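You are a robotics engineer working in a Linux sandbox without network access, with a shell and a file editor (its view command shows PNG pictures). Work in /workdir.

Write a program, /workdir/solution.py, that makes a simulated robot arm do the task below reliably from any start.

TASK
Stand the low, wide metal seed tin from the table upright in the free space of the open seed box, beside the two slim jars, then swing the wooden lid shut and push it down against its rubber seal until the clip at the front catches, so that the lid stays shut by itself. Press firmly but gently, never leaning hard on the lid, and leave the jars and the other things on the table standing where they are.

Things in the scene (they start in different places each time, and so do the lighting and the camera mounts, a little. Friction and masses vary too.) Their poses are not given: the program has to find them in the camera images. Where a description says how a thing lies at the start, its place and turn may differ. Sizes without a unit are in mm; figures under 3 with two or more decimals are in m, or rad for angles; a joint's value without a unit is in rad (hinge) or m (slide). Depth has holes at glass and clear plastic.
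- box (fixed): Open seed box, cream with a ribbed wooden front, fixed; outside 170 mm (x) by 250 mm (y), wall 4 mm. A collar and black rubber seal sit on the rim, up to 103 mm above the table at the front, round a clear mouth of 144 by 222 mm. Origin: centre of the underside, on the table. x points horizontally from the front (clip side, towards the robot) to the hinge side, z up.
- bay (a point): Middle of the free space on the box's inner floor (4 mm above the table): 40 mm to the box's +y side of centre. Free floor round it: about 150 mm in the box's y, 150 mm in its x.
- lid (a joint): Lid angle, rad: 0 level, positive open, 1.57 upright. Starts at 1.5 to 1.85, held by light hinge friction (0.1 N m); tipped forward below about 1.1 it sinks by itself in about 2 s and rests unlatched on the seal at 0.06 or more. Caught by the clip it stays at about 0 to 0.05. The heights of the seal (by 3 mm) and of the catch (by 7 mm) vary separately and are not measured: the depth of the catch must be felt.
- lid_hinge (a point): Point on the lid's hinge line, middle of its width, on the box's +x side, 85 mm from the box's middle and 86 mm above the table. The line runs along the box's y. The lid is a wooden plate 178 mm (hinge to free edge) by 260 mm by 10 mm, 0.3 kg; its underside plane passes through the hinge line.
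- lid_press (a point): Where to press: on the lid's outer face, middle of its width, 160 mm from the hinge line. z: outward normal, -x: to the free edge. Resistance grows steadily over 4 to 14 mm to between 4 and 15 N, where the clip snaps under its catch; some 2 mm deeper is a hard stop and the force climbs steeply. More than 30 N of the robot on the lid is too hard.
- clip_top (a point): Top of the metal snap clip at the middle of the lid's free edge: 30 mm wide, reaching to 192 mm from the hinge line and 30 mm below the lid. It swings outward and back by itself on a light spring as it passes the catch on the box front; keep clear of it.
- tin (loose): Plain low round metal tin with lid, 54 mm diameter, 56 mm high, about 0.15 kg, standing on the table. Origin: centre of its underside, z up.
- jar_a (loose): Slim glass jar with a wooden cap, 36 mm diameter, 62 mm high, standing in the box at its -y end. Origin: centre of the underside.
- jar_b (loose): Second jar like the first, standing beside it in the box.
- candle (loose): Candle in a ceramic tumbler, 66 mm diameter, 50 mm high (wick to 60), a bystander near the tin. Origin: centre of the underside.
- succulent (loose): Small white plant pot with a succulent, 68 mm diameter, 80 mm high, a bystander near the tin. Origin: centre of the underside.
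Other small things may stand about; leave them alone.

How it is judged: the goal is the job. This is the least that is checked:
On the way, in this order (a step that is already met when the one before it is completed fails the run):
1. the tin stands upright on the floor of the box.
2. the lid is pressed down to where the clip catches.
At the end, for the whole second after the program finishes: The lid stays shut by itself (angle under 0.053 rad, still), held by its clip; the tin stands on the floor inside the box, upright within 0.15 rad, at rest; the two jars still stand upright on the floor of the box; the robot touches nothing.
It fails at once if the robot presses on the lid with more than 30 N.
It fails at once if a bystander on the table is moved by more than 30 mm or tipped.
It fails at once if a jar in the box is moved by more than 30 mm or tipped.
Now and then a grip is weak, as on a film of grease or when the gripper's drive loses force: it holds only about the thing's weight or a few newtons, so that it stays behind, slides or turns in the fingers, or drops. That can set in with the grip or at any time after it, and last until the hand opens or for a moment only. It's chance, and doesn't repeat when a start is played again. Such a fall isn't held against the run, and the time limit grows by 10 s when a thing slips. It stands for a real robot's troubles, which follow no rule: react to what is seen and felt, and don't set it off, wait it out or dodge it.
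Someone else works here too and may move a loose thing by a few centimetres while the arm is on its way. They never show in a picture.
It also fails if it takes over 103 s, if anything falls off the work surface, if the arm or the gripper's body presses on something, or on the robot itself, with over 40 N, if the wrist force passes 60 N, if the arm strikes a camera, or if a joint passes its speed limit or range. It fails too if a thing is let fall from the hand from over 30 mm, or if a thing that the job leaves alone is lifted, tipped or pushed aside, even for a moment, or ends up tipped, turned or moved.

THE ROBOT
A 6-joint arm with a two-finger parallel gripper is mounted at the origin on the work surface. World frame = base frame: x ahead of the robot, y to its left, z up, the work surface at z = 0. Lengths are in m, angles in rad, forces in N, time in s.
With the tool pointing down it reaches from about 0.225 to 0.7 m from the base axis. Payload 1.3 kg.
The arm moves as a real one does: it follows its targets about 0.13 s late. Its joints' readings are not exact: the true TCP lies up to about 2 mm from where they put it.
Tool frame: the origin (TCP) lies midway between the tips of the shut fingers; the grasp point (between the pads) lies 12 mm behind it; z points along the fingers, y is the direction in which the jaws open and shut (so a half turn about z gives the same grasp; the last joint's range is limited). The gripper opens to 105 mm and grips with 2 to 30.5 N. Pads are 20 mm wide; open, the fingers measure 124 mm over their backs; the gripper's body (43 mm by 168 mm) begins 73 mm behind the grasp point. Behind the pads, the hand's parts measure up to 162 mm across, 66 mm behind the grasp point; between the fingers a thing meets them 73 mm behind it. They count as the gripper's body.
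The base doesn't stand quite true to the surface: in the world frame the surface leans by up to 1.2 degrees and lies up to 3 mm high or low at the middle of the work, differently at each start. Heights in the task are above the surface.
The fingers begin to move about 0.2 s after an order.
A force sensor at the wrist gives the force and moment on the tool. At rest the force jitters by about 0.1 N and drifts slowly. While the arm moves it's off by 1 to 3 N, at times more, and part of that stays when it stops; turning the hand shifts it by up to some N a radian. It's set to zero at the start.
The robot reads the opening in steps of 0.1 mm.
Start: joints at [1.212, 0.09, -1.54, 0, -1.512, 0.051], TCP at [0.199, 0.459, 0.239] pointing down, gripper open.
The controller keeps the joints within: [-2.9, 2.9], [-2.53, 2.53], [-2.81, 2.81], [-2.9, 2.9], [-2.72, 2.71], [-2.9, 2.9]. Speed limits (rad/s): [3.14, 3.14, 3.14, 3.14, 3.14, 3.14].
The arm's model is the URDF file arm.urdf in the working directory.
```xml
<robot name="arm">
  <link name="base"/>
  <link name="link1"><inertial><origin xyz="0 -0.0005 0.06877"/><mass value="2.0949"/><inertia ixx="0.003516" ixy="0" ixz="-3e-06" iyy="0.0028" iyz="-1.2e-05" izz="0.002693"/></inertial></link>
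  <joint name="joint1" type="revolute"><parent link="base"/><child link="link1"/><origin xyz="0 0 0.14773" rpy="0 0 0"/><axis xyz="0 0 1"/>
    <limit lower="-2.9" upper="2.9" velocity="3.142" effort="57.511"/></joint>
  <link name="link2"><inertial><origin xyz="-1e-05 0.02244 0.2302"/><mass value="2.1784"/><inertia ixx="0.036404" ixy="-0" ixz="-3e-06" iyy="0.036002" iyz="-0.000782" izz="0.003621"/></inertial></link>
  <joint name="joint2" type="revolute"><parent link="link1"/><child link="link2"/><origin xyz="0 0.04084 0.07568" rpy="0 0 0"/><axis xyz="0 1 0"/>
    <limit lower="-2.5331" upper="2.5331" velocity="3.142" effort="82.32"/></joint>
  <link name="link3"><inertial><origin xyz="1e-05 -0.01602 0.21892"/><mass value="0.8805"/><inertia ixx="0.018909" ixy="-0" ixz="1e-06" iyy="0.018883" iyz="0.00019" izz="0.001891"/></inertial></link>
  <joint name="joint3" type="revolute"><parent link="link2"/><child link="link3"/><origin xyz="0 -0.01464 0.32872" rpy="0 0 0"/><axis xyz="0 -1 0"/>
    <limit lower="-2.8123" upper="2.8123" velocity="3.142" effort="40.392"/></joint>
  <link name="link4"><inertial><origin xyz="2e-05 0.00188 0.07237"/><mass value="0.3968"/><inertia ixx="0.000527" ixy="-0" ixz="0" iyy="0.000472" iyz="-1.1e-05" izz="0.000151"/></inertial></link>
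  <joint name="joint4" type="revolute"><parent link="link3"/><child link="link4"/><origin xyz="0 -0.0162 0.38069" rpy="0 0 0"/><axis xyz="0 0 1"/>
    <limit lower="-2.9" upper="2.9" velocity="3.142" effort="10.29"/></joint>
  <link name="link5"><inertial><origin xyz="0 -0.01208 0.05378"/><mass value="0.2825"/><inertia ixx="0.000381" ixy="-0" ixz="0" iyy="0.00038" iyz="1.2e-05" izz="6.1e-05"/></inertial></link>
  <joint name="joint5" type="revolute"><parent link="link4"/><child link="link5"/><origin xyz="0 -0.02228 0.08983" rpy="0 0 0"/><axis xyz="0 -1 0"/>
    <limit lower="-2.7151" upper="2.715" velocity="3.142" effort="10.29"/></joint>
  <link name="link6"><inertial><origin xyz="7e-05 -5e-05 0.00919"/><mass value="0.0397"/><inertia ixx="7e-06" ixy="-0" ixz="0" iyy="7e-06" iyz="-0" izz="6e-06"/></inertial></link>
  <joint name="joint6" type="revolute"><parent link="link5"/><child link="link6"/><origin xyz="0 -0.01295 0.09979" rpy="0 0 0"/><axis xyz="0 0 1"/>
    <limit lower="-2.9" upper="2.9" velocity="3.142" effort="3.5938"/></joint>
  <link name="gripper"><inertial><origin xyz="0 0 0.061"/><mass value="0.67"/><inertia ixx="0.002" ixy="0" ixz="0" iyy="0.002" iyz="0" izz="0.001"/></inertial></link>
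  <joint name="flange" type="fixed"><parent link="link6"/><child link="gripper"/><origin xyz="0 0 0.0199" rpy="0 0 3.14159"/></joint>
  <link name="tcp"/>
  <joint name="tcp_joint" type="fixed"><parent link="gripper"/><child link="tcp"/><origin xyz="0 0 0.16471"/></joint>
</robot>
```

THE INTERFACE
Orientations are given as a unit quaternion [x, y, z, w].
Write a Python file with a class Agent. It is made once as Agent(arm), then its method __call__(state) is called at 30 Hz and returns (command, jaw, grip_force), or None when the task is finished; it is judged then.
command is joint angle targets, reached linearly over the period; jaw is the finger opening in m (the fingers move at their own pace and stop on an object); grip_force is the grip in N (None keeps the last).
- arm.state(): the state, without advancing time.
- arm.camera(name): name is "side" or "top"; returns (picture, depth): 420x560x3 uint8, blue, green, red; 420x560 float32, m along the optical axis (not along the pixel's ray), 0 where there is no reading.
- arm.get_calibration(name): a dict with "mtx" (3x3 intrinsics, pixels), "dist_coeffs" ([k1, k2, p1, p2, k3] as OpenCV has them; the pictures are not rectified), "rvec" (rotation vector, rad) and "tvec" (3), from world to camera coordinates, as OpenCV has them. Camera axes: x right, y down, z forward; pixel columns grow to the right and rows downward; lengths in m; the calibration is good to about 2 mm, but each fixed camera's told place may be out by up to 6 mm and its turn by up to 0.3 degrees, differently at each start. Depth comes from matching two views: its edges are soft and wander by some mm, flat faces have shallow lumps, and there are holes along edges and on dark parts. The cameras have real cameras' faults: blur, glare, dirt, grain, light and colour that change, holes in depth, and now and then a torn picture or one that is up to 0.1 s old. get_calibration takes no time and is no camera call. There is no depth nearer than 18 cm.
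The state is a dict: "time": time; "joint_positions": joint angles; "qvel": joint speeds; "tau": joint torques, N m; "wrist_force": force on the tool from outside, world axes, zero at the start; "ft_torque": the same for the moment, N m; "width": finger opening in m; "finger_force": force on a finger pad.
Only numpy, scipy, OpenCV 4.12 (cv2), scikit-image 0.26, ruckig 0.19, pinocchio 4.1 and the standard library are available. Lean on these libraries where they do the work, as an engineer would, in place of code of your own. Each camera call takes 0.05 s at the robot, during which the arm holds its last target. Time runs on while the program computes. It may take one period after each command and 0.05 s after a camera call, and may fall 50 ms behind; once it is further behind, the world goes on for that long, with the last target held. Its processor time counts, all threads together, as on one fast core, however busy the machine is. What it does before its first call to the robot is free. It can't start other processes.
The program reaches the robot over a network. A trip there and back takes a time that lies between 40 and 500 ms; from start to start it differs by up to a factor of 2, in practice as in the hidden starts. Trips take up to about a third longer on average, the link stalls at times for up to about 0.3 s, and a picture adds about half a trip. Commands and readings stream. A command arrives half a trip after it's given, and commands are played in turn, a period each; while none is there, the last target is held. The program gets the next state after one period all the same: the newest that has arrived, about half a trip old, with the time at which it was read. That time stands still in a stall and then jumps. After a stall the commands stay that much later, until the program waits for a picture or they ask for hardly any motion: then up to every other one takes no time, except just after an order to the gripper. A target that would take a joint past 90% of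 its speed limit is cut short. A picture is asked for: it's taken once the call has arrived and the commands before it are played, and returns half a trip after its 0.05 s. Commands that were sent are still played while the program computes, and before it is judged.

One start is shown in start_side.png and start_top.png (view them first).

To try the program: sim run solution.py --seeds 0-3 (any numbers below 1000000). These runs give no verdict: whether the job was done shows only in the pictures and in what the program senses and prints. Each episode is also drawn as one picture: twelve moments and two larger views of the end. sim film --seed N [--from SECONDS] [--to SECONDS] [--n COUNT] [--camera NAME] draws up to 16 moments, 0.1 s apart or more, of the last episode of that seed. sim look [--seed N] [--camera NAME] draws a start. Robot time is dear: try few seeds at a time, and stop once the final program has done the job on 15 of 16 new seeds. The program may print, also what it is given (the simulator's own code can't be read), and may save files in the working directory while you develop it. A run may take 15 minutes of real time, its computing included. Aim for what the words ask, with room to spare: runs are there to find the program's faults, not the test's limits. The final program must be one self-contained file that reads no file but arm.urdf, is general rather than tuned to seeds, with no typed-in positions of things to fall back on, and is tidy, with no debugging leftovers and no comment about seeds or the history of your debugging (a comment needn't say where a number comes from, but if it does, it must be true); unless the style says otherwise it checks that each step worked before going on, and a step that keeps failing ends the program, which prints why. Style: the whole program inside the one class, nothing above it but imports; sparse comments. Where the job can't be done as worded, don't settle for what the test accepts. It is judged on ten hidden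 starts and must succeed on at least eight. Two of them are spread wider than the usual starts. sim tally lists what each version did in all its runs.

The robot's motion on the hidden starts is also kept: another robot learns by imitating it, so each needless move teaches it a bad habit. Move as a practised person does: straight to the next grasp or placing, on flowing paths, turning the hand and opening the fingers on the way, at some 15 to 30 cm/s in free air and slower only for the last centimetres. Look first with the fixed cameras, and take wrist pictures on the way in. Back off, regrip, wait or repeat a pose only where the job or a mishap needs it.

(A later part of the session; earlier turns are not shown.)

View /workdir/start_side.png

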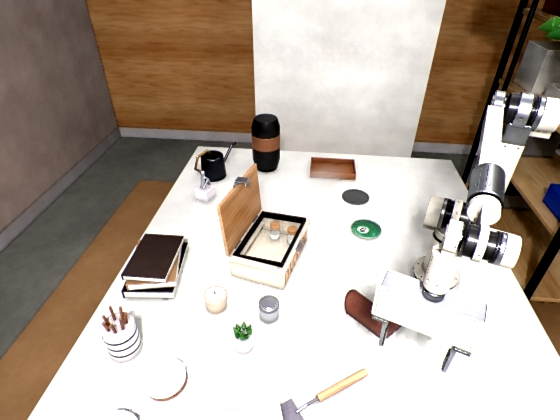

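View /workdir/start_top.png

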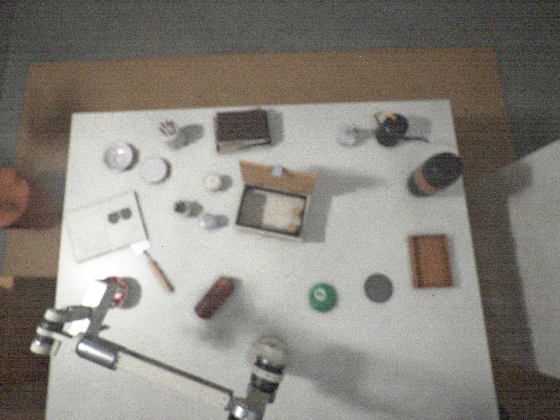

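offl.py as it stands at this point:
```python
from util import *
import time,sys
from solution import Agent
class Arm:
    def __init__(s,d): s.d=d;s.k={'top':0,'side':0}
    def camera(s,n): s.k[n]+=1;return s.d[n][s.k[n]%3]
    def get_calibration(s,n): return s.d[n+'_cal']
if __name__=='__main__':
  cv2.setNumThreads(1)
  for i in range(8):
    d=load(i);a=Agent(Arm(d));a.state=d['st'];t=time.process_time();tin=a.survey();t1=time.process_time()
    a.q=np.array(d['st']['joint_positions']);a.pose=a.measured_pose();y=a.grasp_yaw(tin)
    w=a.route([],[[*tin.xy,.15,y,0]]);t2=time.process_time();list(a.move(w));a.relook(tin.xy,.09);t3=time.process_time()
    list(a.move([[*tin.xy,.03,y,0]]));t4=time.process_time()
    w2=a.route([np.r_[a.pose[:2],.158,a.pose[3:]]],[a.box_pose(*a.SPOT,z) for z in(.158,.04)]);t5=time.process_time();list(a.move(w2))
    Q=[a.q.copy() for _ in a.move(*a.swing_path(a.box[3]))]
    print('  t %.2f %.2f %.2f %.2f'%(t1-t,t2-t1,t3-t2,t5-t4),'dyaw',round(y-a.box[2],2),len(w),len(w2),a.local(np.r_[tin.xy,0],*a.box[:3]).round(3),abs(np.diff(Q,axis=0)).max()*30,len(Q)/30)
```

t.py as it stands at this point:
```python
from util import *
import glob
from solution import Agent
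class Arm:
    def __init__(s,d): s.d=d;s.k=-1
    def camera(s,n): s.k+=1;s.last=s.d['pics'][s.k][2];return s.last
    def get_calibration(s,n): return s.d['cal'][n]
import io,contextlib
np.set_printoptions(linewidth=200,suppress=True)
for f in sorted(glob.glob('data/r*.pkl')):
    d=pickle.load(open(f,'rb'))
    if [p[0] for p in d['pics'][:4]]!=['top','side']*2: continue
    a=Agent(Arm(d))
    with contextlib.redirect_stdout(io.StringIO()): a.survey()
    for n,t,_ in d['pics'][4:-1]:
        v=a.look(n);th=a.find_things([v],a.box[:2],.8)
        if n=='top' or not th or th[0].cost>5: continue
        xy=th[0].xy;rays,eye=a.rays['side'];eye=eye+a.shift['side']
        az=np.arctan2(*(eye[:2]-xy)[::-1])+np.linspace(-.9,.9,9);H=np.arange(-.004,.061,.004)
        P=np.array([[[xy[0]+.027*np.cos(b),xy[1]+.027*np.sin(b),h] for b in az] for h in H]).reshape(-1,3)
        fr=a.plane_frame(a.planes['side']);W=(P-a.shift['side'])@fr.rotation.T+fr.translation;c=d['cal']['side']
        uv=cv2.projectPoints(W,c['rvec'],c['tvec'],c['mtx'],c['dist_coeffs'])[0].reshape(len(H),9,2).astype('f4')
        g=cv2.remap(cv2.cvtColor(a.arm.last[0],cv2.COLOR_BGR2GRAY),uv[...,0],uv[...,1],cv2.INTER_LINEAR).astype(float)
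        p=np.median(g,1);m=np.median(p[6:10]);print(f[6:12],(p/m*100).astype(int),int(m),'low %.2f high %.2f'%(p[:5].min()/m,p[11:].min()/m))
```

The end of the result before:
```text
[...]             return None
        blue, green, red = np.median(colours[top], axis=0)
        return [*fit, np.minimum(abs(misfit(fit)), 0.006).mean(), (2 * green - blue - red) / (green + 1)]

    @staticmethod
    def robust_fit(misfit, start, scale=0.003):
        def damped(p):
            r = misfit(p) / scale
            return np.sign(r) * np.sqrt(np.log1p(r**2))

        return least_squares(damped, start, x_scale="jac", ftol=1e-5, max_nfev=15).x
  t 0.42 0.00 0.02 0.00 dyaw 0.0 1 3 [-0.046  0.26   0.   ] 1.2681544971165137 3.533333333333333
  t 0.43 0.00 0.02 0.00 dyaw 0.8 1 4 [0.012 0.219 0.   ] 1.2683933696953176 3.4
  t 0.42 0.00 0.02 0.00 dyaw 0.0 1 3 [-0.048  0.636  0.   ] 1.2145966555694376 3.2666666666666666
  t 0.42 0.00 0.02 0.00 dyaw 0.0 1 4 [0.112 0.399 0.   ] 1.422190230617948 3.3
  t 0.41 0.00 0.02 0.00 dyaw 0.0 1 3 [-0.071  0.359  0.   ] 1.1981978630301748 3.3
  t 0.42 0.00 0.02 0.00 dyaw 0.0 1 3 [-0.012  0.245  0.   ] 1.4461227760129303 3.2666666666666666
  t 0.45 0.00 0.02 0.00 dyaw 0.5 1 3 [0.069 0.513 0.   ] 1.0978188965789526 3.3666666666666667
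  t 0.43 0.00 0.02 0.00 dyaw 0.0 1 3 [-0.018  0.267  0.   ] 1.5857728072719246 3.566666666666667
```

```bash
cd /workdir; cat > t.py <<'E'
from offl import *
from types import SimpleNamespace as N
d=load(0);a=Agent(Arm(d));a.state=d['st'];a.survey();a.obstacles=np.zeros((0,3));rng=np.random.default_rng(0);res=[]
for i in range(250):
    a.box=np.array([rng.uniform(.33,.62),rng.uniform(-.35,.03),rng.uniform(-.6,.6),rng.uniform(1.5,1.85)])
    xy=np.array([rng.uniform(.33,.72),rng.uniform(.08,.43)]);l=a.local(np.r_[xy,0],*a.box[:3])
    if l[1]<.19 or np.hypot(*xy)>.78: continue
    a.q=np.array(d['st']['joint_positions']);a.pose=a.measured_pose();Q=[];G=[];tin=N(xy=xy);lid=a.lid_outline()
    def go(w,s=None,chk=True):
        for _ in a.move(w,s):
            Q.append(a.q)
            if chk:G.append(a.hand_gaps(lid,a.pose).min())
    try:
        y=a.grasp_yaw(tin);go(a.route([],[[*xy,.15,y,0]]));go([[*xy,.03,y,0]])
        go(a.route([np.r_[xy,.158,y,0]],[a.box_pose(*a.SPOT,z) for z in(.158,.06,.038)]));go(*a.swing_path(a.box[3]),chk=False)
        res.append((abs(np.diff(Q,axis=0)).max()*30,min(G),*a.box,*xy))
    except a.Failure as e: print(e,a.box.round(2),xy.round(2))
r=np.array(res);np.set_printoptions(suppress=True,precision=3);print(len(r));print(r[np.argsort(-r[:,0])[:4]]);print(r[np.argsort(r[:,1])[:4]])
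E
OMP_NUM_THREADS=1 python t.py; sim run solution.py --seeds 100-107
```

```text
214
[[ 2.373  0.086  0.586 -0.156 -0.187  1.848  0.453  0.144]
 [ 2.371  0.072  0.562 -0.257 -0.526  1.711  0.387  0.098]
 [ 2.362  0.085  0.619 -0.076 -0.193  1.822  0.608  0.197]
 [ 2.358  0.073  0.599 -0.191 -0.137  1.714  0.589  0.311]]
[[ 1.425  0.018  0.488 -0.1   -0.164  1.567  0.602  0.081]
 [ 1.525  0.02   0.387 -0.108  0.347  1.712  0.405  0.121]
 [ 1.48   0.026  0.436 -0.03   0.006  1.53   0.505  0.182]
 [ 1.085  0.028  0.463 -0.053  0.247  1.629  0.523  0.36 ]]
seed 100: ran (17.41 s, 0.38 s of it while the program computed)
  peaks (forces smoothed over 0.04 s; joint_speed as a share of its limit): {'wrist_N': 16.83, 'joint_speed': 0.63}
  printed:
    Done: the tin is in the box and the lid stays down (seen at 0.046 rad).
seed 101: ran (20.51 s, 0.39 s of it while the program computed)
  peaks (forces smoothed over 0.04 s; joint_speed as a share of its limit): {'wrist_N': 20.11, 'joint_speed': 0.34}
  printed:
    Done: the tin is in the box and the lid stays down (seen at 0.021 rad).
seed 102: ran (20.05 s, 0.39 s of it while the program computed)
  peaks (forces smoothed over 0.04 s; joint_speed as a share of its limit): {'wrist_N': 19.56, 'joint_speed': 0.38}; upsets: ['tin was moved 26 mm at 3.0 s']
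  printed:
    The grip is weak: putting the tin down to grip it afresh.
    Done: the tin is in the box and the lid stays down (seen at 0.035 rad).
seed 103: ran (18.44 s, 0.78 s of it while the program computed)
  peaks (forces smoothed over 0.04 s; joint_speed as a share of its limit): {'wrist_N': 18.42, 'joint_speed': 0.45}; upsets: ['tin was moved 18 mm at 4.1 s']
  printed:
    Done: the tin is in the box and the lid stays down (seen at 0.050 rad).
seed 104: ran (18.78 s, 0.46 s of it while the program computed)
  peaks (forces smoothed over 0.04 s; joint_speed as a share of its limit): {'wrist_N': 19.82, 'joint_speed': 0.45}
  printed:
    Done: the tin is in the box and the lid stays down (seen at 0.018 rad).
seed 105: ran (18.6 s, 0.38 s of it while the program computed)
  peaks (forces smoothed over 0.04 s; joint_speed as a share of its limit): {'wrist_N': 18.7, 'joint_speed': 0.39}; upsets: ['tin was moved 29 mm at 2.4 s']
  printed:
    Done: the tin is in the box and the lid stays down (seen at 0.008 rad).
seed 106: ran (18.17 s, 0.33 s of it while the program computed)
  peaks (forces smoothed over 0.04 s; joint_speed as a share of its limit): {'wrist_N': 18.07, 'joint_speed': 0.44}
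  printed:
    Done: the tin is in the box and the lid stays down (seen at 0.049 rad).
seed 107: ran (18.53 s, 0.42 s of it while the program computed)
  peaks (forces smoothed over 0.04 s; joint_speed as a share of its limit): {'wrist_N': 19.03, 'joint_speed': 0.37}
  printed:
    Done: the tin is in the box and the lid stays down (seen at 0.025 rad).
seed 100 drawn, picture: /workdir/pics/film_37_100.png
seed 101 drawn, picture: /workdir/pics/film_37_101.png
seed 102 drawn, picture: /workdir/pics/film_37_102.png
seed 103 drawn, picture: /workdir/pics/film_37_103.png
seed 104 drawn, picture: /workdir/pics/film_37_104.png
seed 105 drawn, picture: /workdir/pics/film_37_105.png
seed 106 drawn, picture: /workdir/pics/film_37_106.png
seed 107 drawn, picture: /workdir/pics/film_37_107.png
8 run
```

```bash
cd /workdir; sim run solution.py --seeds 108-115 | grep -v drawn; python - <<'E'
import cv2,glob,numpy as np
for name,rg in(('a',range(100,108)),('b',range(108,116))):
    rows=[]
    for s in rg:
        im=cv2.imread(glob.glob(f'pics/film_*_{s}.png')[0])
        c=lambda r,k:cv2.resize(im[r*225+40:r*225+205,k*300+70:k*300+235],(250,250),interpolation=cv2.INTER_CUBIC)
        t=np.hstack([c(0,0),c(1,3),cv2.resize(im[755:1085,740:1070],(250,250),interpolation=cv2.INTER_AREA)]);cv2.putText(t,str(s),(5,20),0,.7,(0,255,255),2);rows.append(t)
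    cv2.imwrite(f'pics/end_{name}.png',np.hstack([np.vstack(rows[:4]),np.vstack(rows[4:])]))
E
```

View /workdir/pics/end_a.png

View /workdir/pics/end_b.png

```text
seed 108: ran (18.52 s, 0.42 s of it while the program computed)
  peaks (forces smoothed over 0.04 s; joint_speed as a share of its limit): {'wrist_N': 19.28, 'joint_speed': 0.56}; upsets: ['tin was moved 27 mm at 2.9 s']
  printed:
    Done: the tin is in the box and the lid stays down (seen at 0.009 rad).
seed 109: ran (17.7 s, 0.47 s of it while the program computed)
  peaks (forces smoothed over 0.04 s; joint_speed as a share of its limit): {'wrist_N': 18.31, 'joint_speed': 0.41}
  printed:
    Done: the tin is in the box and the lid stays down (seen at 0.030 rad).
seed 110: ran (20.67 s, 0.44 s of it while the program computed)
  peaks (forces smoothed over 0.04 s; joint_speed as a share of its limit): {'wrist_N': 20.53, 'joint_speed': 0.51}
  printed:
    Done: the tin is in the box and the lid stays down (seen at 0.007 rad).
seed 111: ran (20.58 s, 0.47 s of it while the program computed)
  peaks (forces smoothed over 0.04 s; joint_speed as a share of its limit): {'wrist_N': 19.86, 'joint_speed': 0.34}
  printed:
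    The grip is weak: putting the tin down to grip it afresh.
    Done: the tin is in the box and the lid stays down (seen at 0.032 rad).
seed 112: ran (19.92 s, 0.42 s of it while the program computed)
  peaks (forces smoothed over 0.04 s; joint_speed as a share of its limit): {'wrist_N': 20.43, 'joint_speed': 0.48}
  printed:
    Done: the tin is in the box and the lid stays down (seen at 0.007 rad).
seed 113: ran (19.52 s, 0.33 s of it while the program computed)
  peaks (forces smoothed over 0.04 s; joint_speed as a share of its limit): {'wrist_N': 20.21, 'joint_speed': 0.44}
  printed:
    Done: the tin is in the box and the lid stays down (seen at 0.025 rad).
seed 114: ran (20.9 s, 0.36 s of it while the program computed)
  peaks (forces smoothed over 0.04 s; joint_speed as a share of its limit): {'wrist_N': 19.62, 'joint_speed': 0.33}
  printed:
    The tin slipped out of the fingers.
    Done: the tin is in the box and the lid stays down (seen at 0.020 rad).
seed 115: ran (20.27 s, 0.44 s of it while the program computed)
  peaks (forces smoothed over 0.04 s; joint_speed as a share of its limit): {'wrist_N': 21.1, 'joint_speed': 0.62}
  printed:
    Done: the tin is in the box and the lid stays down (seen at -0.004 rad).
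8 run
```

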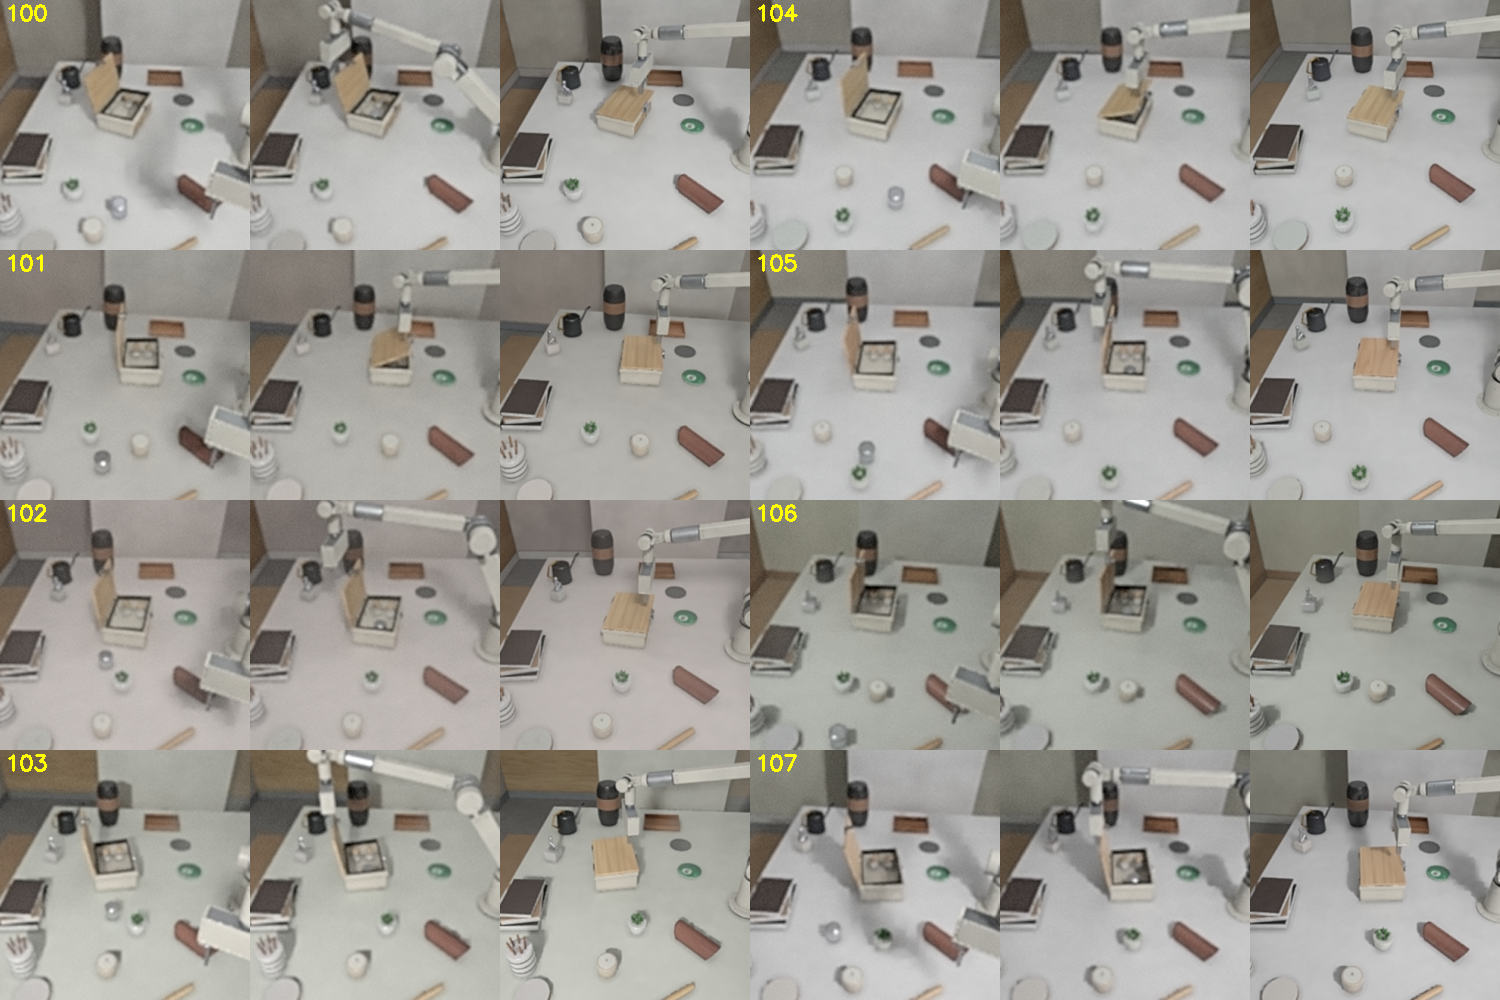

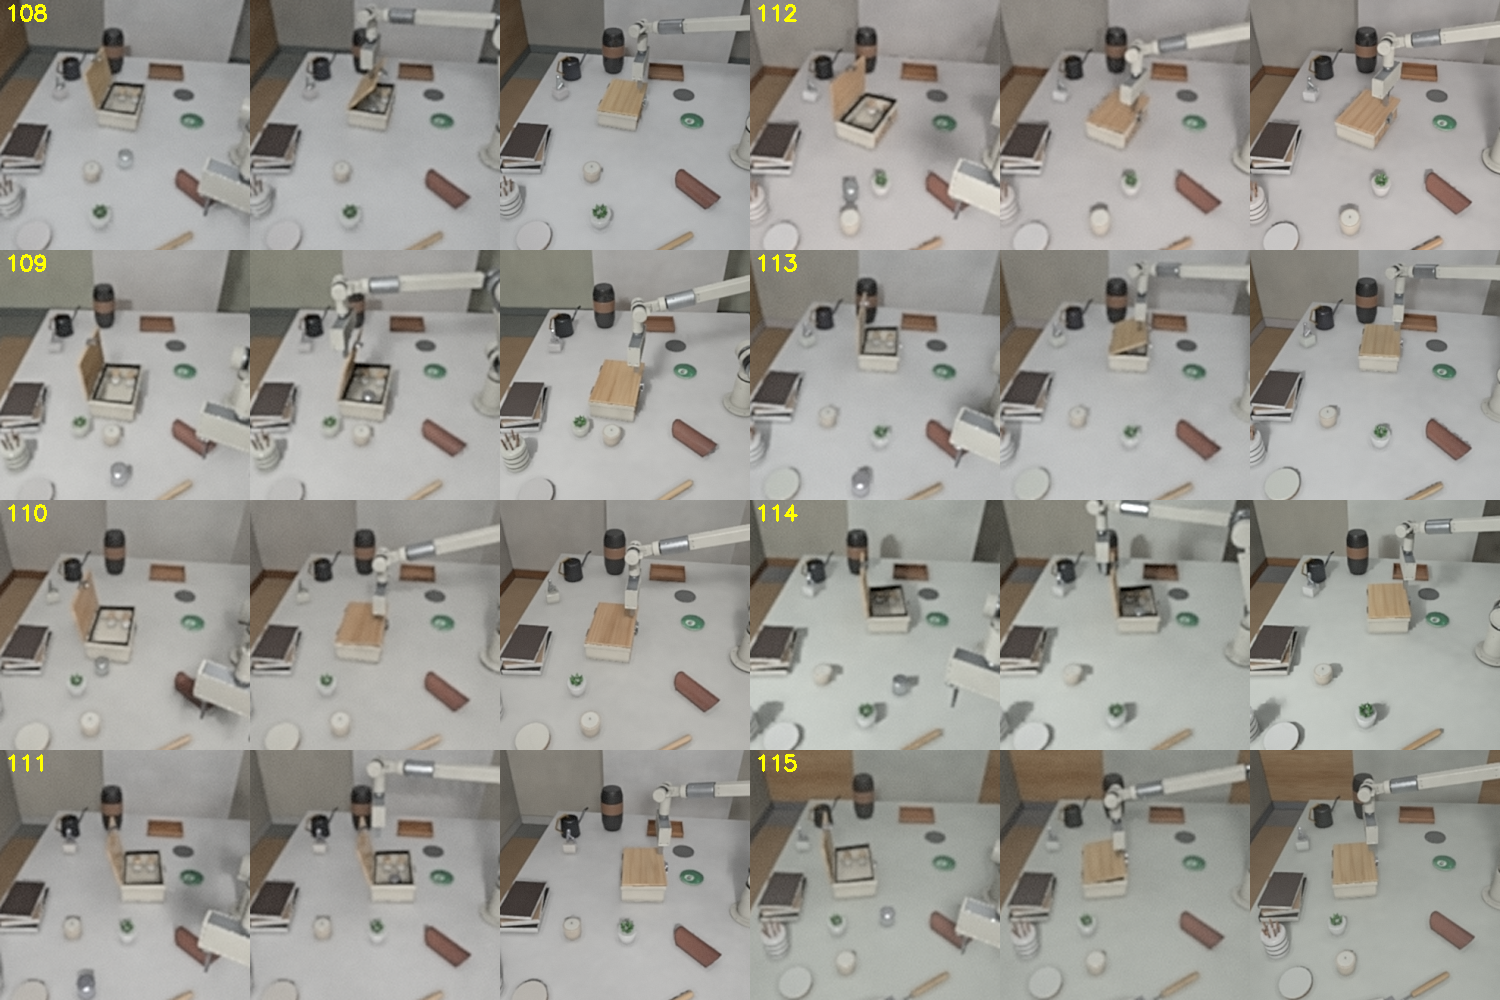

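```bash
cd /workdir; sim film --seed 114 --from 4.6 --to 12.5 --n 16 --camera side; sim tally | tail -20; grep -n "print(" solution.py | wc -l; rm -f dev.py i1.py t.py
```

```text
picture: /workdir/pics/part_2_114.png
versions 1-1: 8 runs
version 2, dev.py: 1 runs, on seeds 0; peak wrist force 27 N, highest fall 0 mm, largest shift of a thing to be left alone 0 mm
version 3, dev.py: 4 runs, on seeds 1-4; peak wrist force 18 N, highest fall 0 mm, largest shift of a thing to be left alone 0 mm
version 4, dev.py: 8 runs, on seeds 5-12; peak wrist force 20 N, highest fall 0 mm, largest shift of a thing to be left alone 0 mm
version 5, dev.py: 1 runs, on seeds 2; peak wrist force 20 N, highest fall 104 mm, largest shift of a thing to be left alone 0 mm
version 6, dev.py: 1 runs, on seeds 4; peak wrist force 18 N, highest fall 99 mm, largest shift of a thing to be left alone 0 mm
version 7, dev.py: 1 runs, on seeds 6; peak wrist force 18 N, highest fall 92 mm, largest shift of a thing to be left alone 0 mm
version 8, dev.py: 1 runs, on seeds 3; peak wrist force 20 N, highest fall 24 mm, largest shift of a thing to be left alone 0 mm
version 9, dev.py: 1 runs, on seeds 3; peak wrist force 20 N, highest fall 29 mm, largest shift of a thing to be left alone 0 mm
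version 10, dev.py: 1 runs, on seeds 6; peak wrist force 18 N, highest fall 32 mm, largest shift of a thing to be left alone 0 mm
version 11, dev.py: 1 runs, on seeds 10; peak wrist force 20 N, highest fall 78 mm, largest shift of a thing to be left alone 0 mm
version 12, dev.py: 1 runs, on seeds 12; peak wrist force 20 N, highest fall 8 mm, largest shift of a thing to be left alone 0 mm
version 13, solution.py as it stands: 16 runs, on seeds 100-115; peak wrist force 21 N, highest fall 0 mm, largest shift of a thing to be left alone 0 mm
9
```

View /workdir/pics/part_2_114.png

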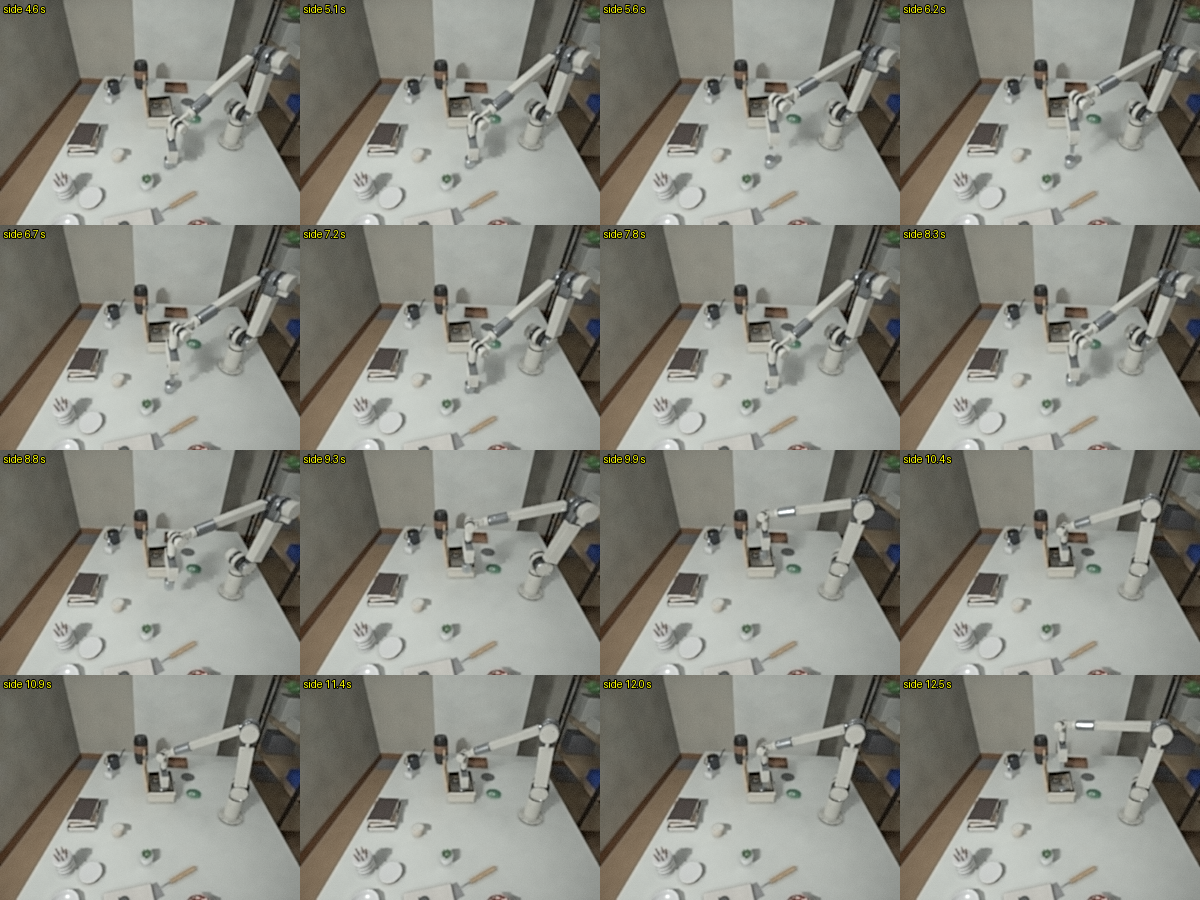

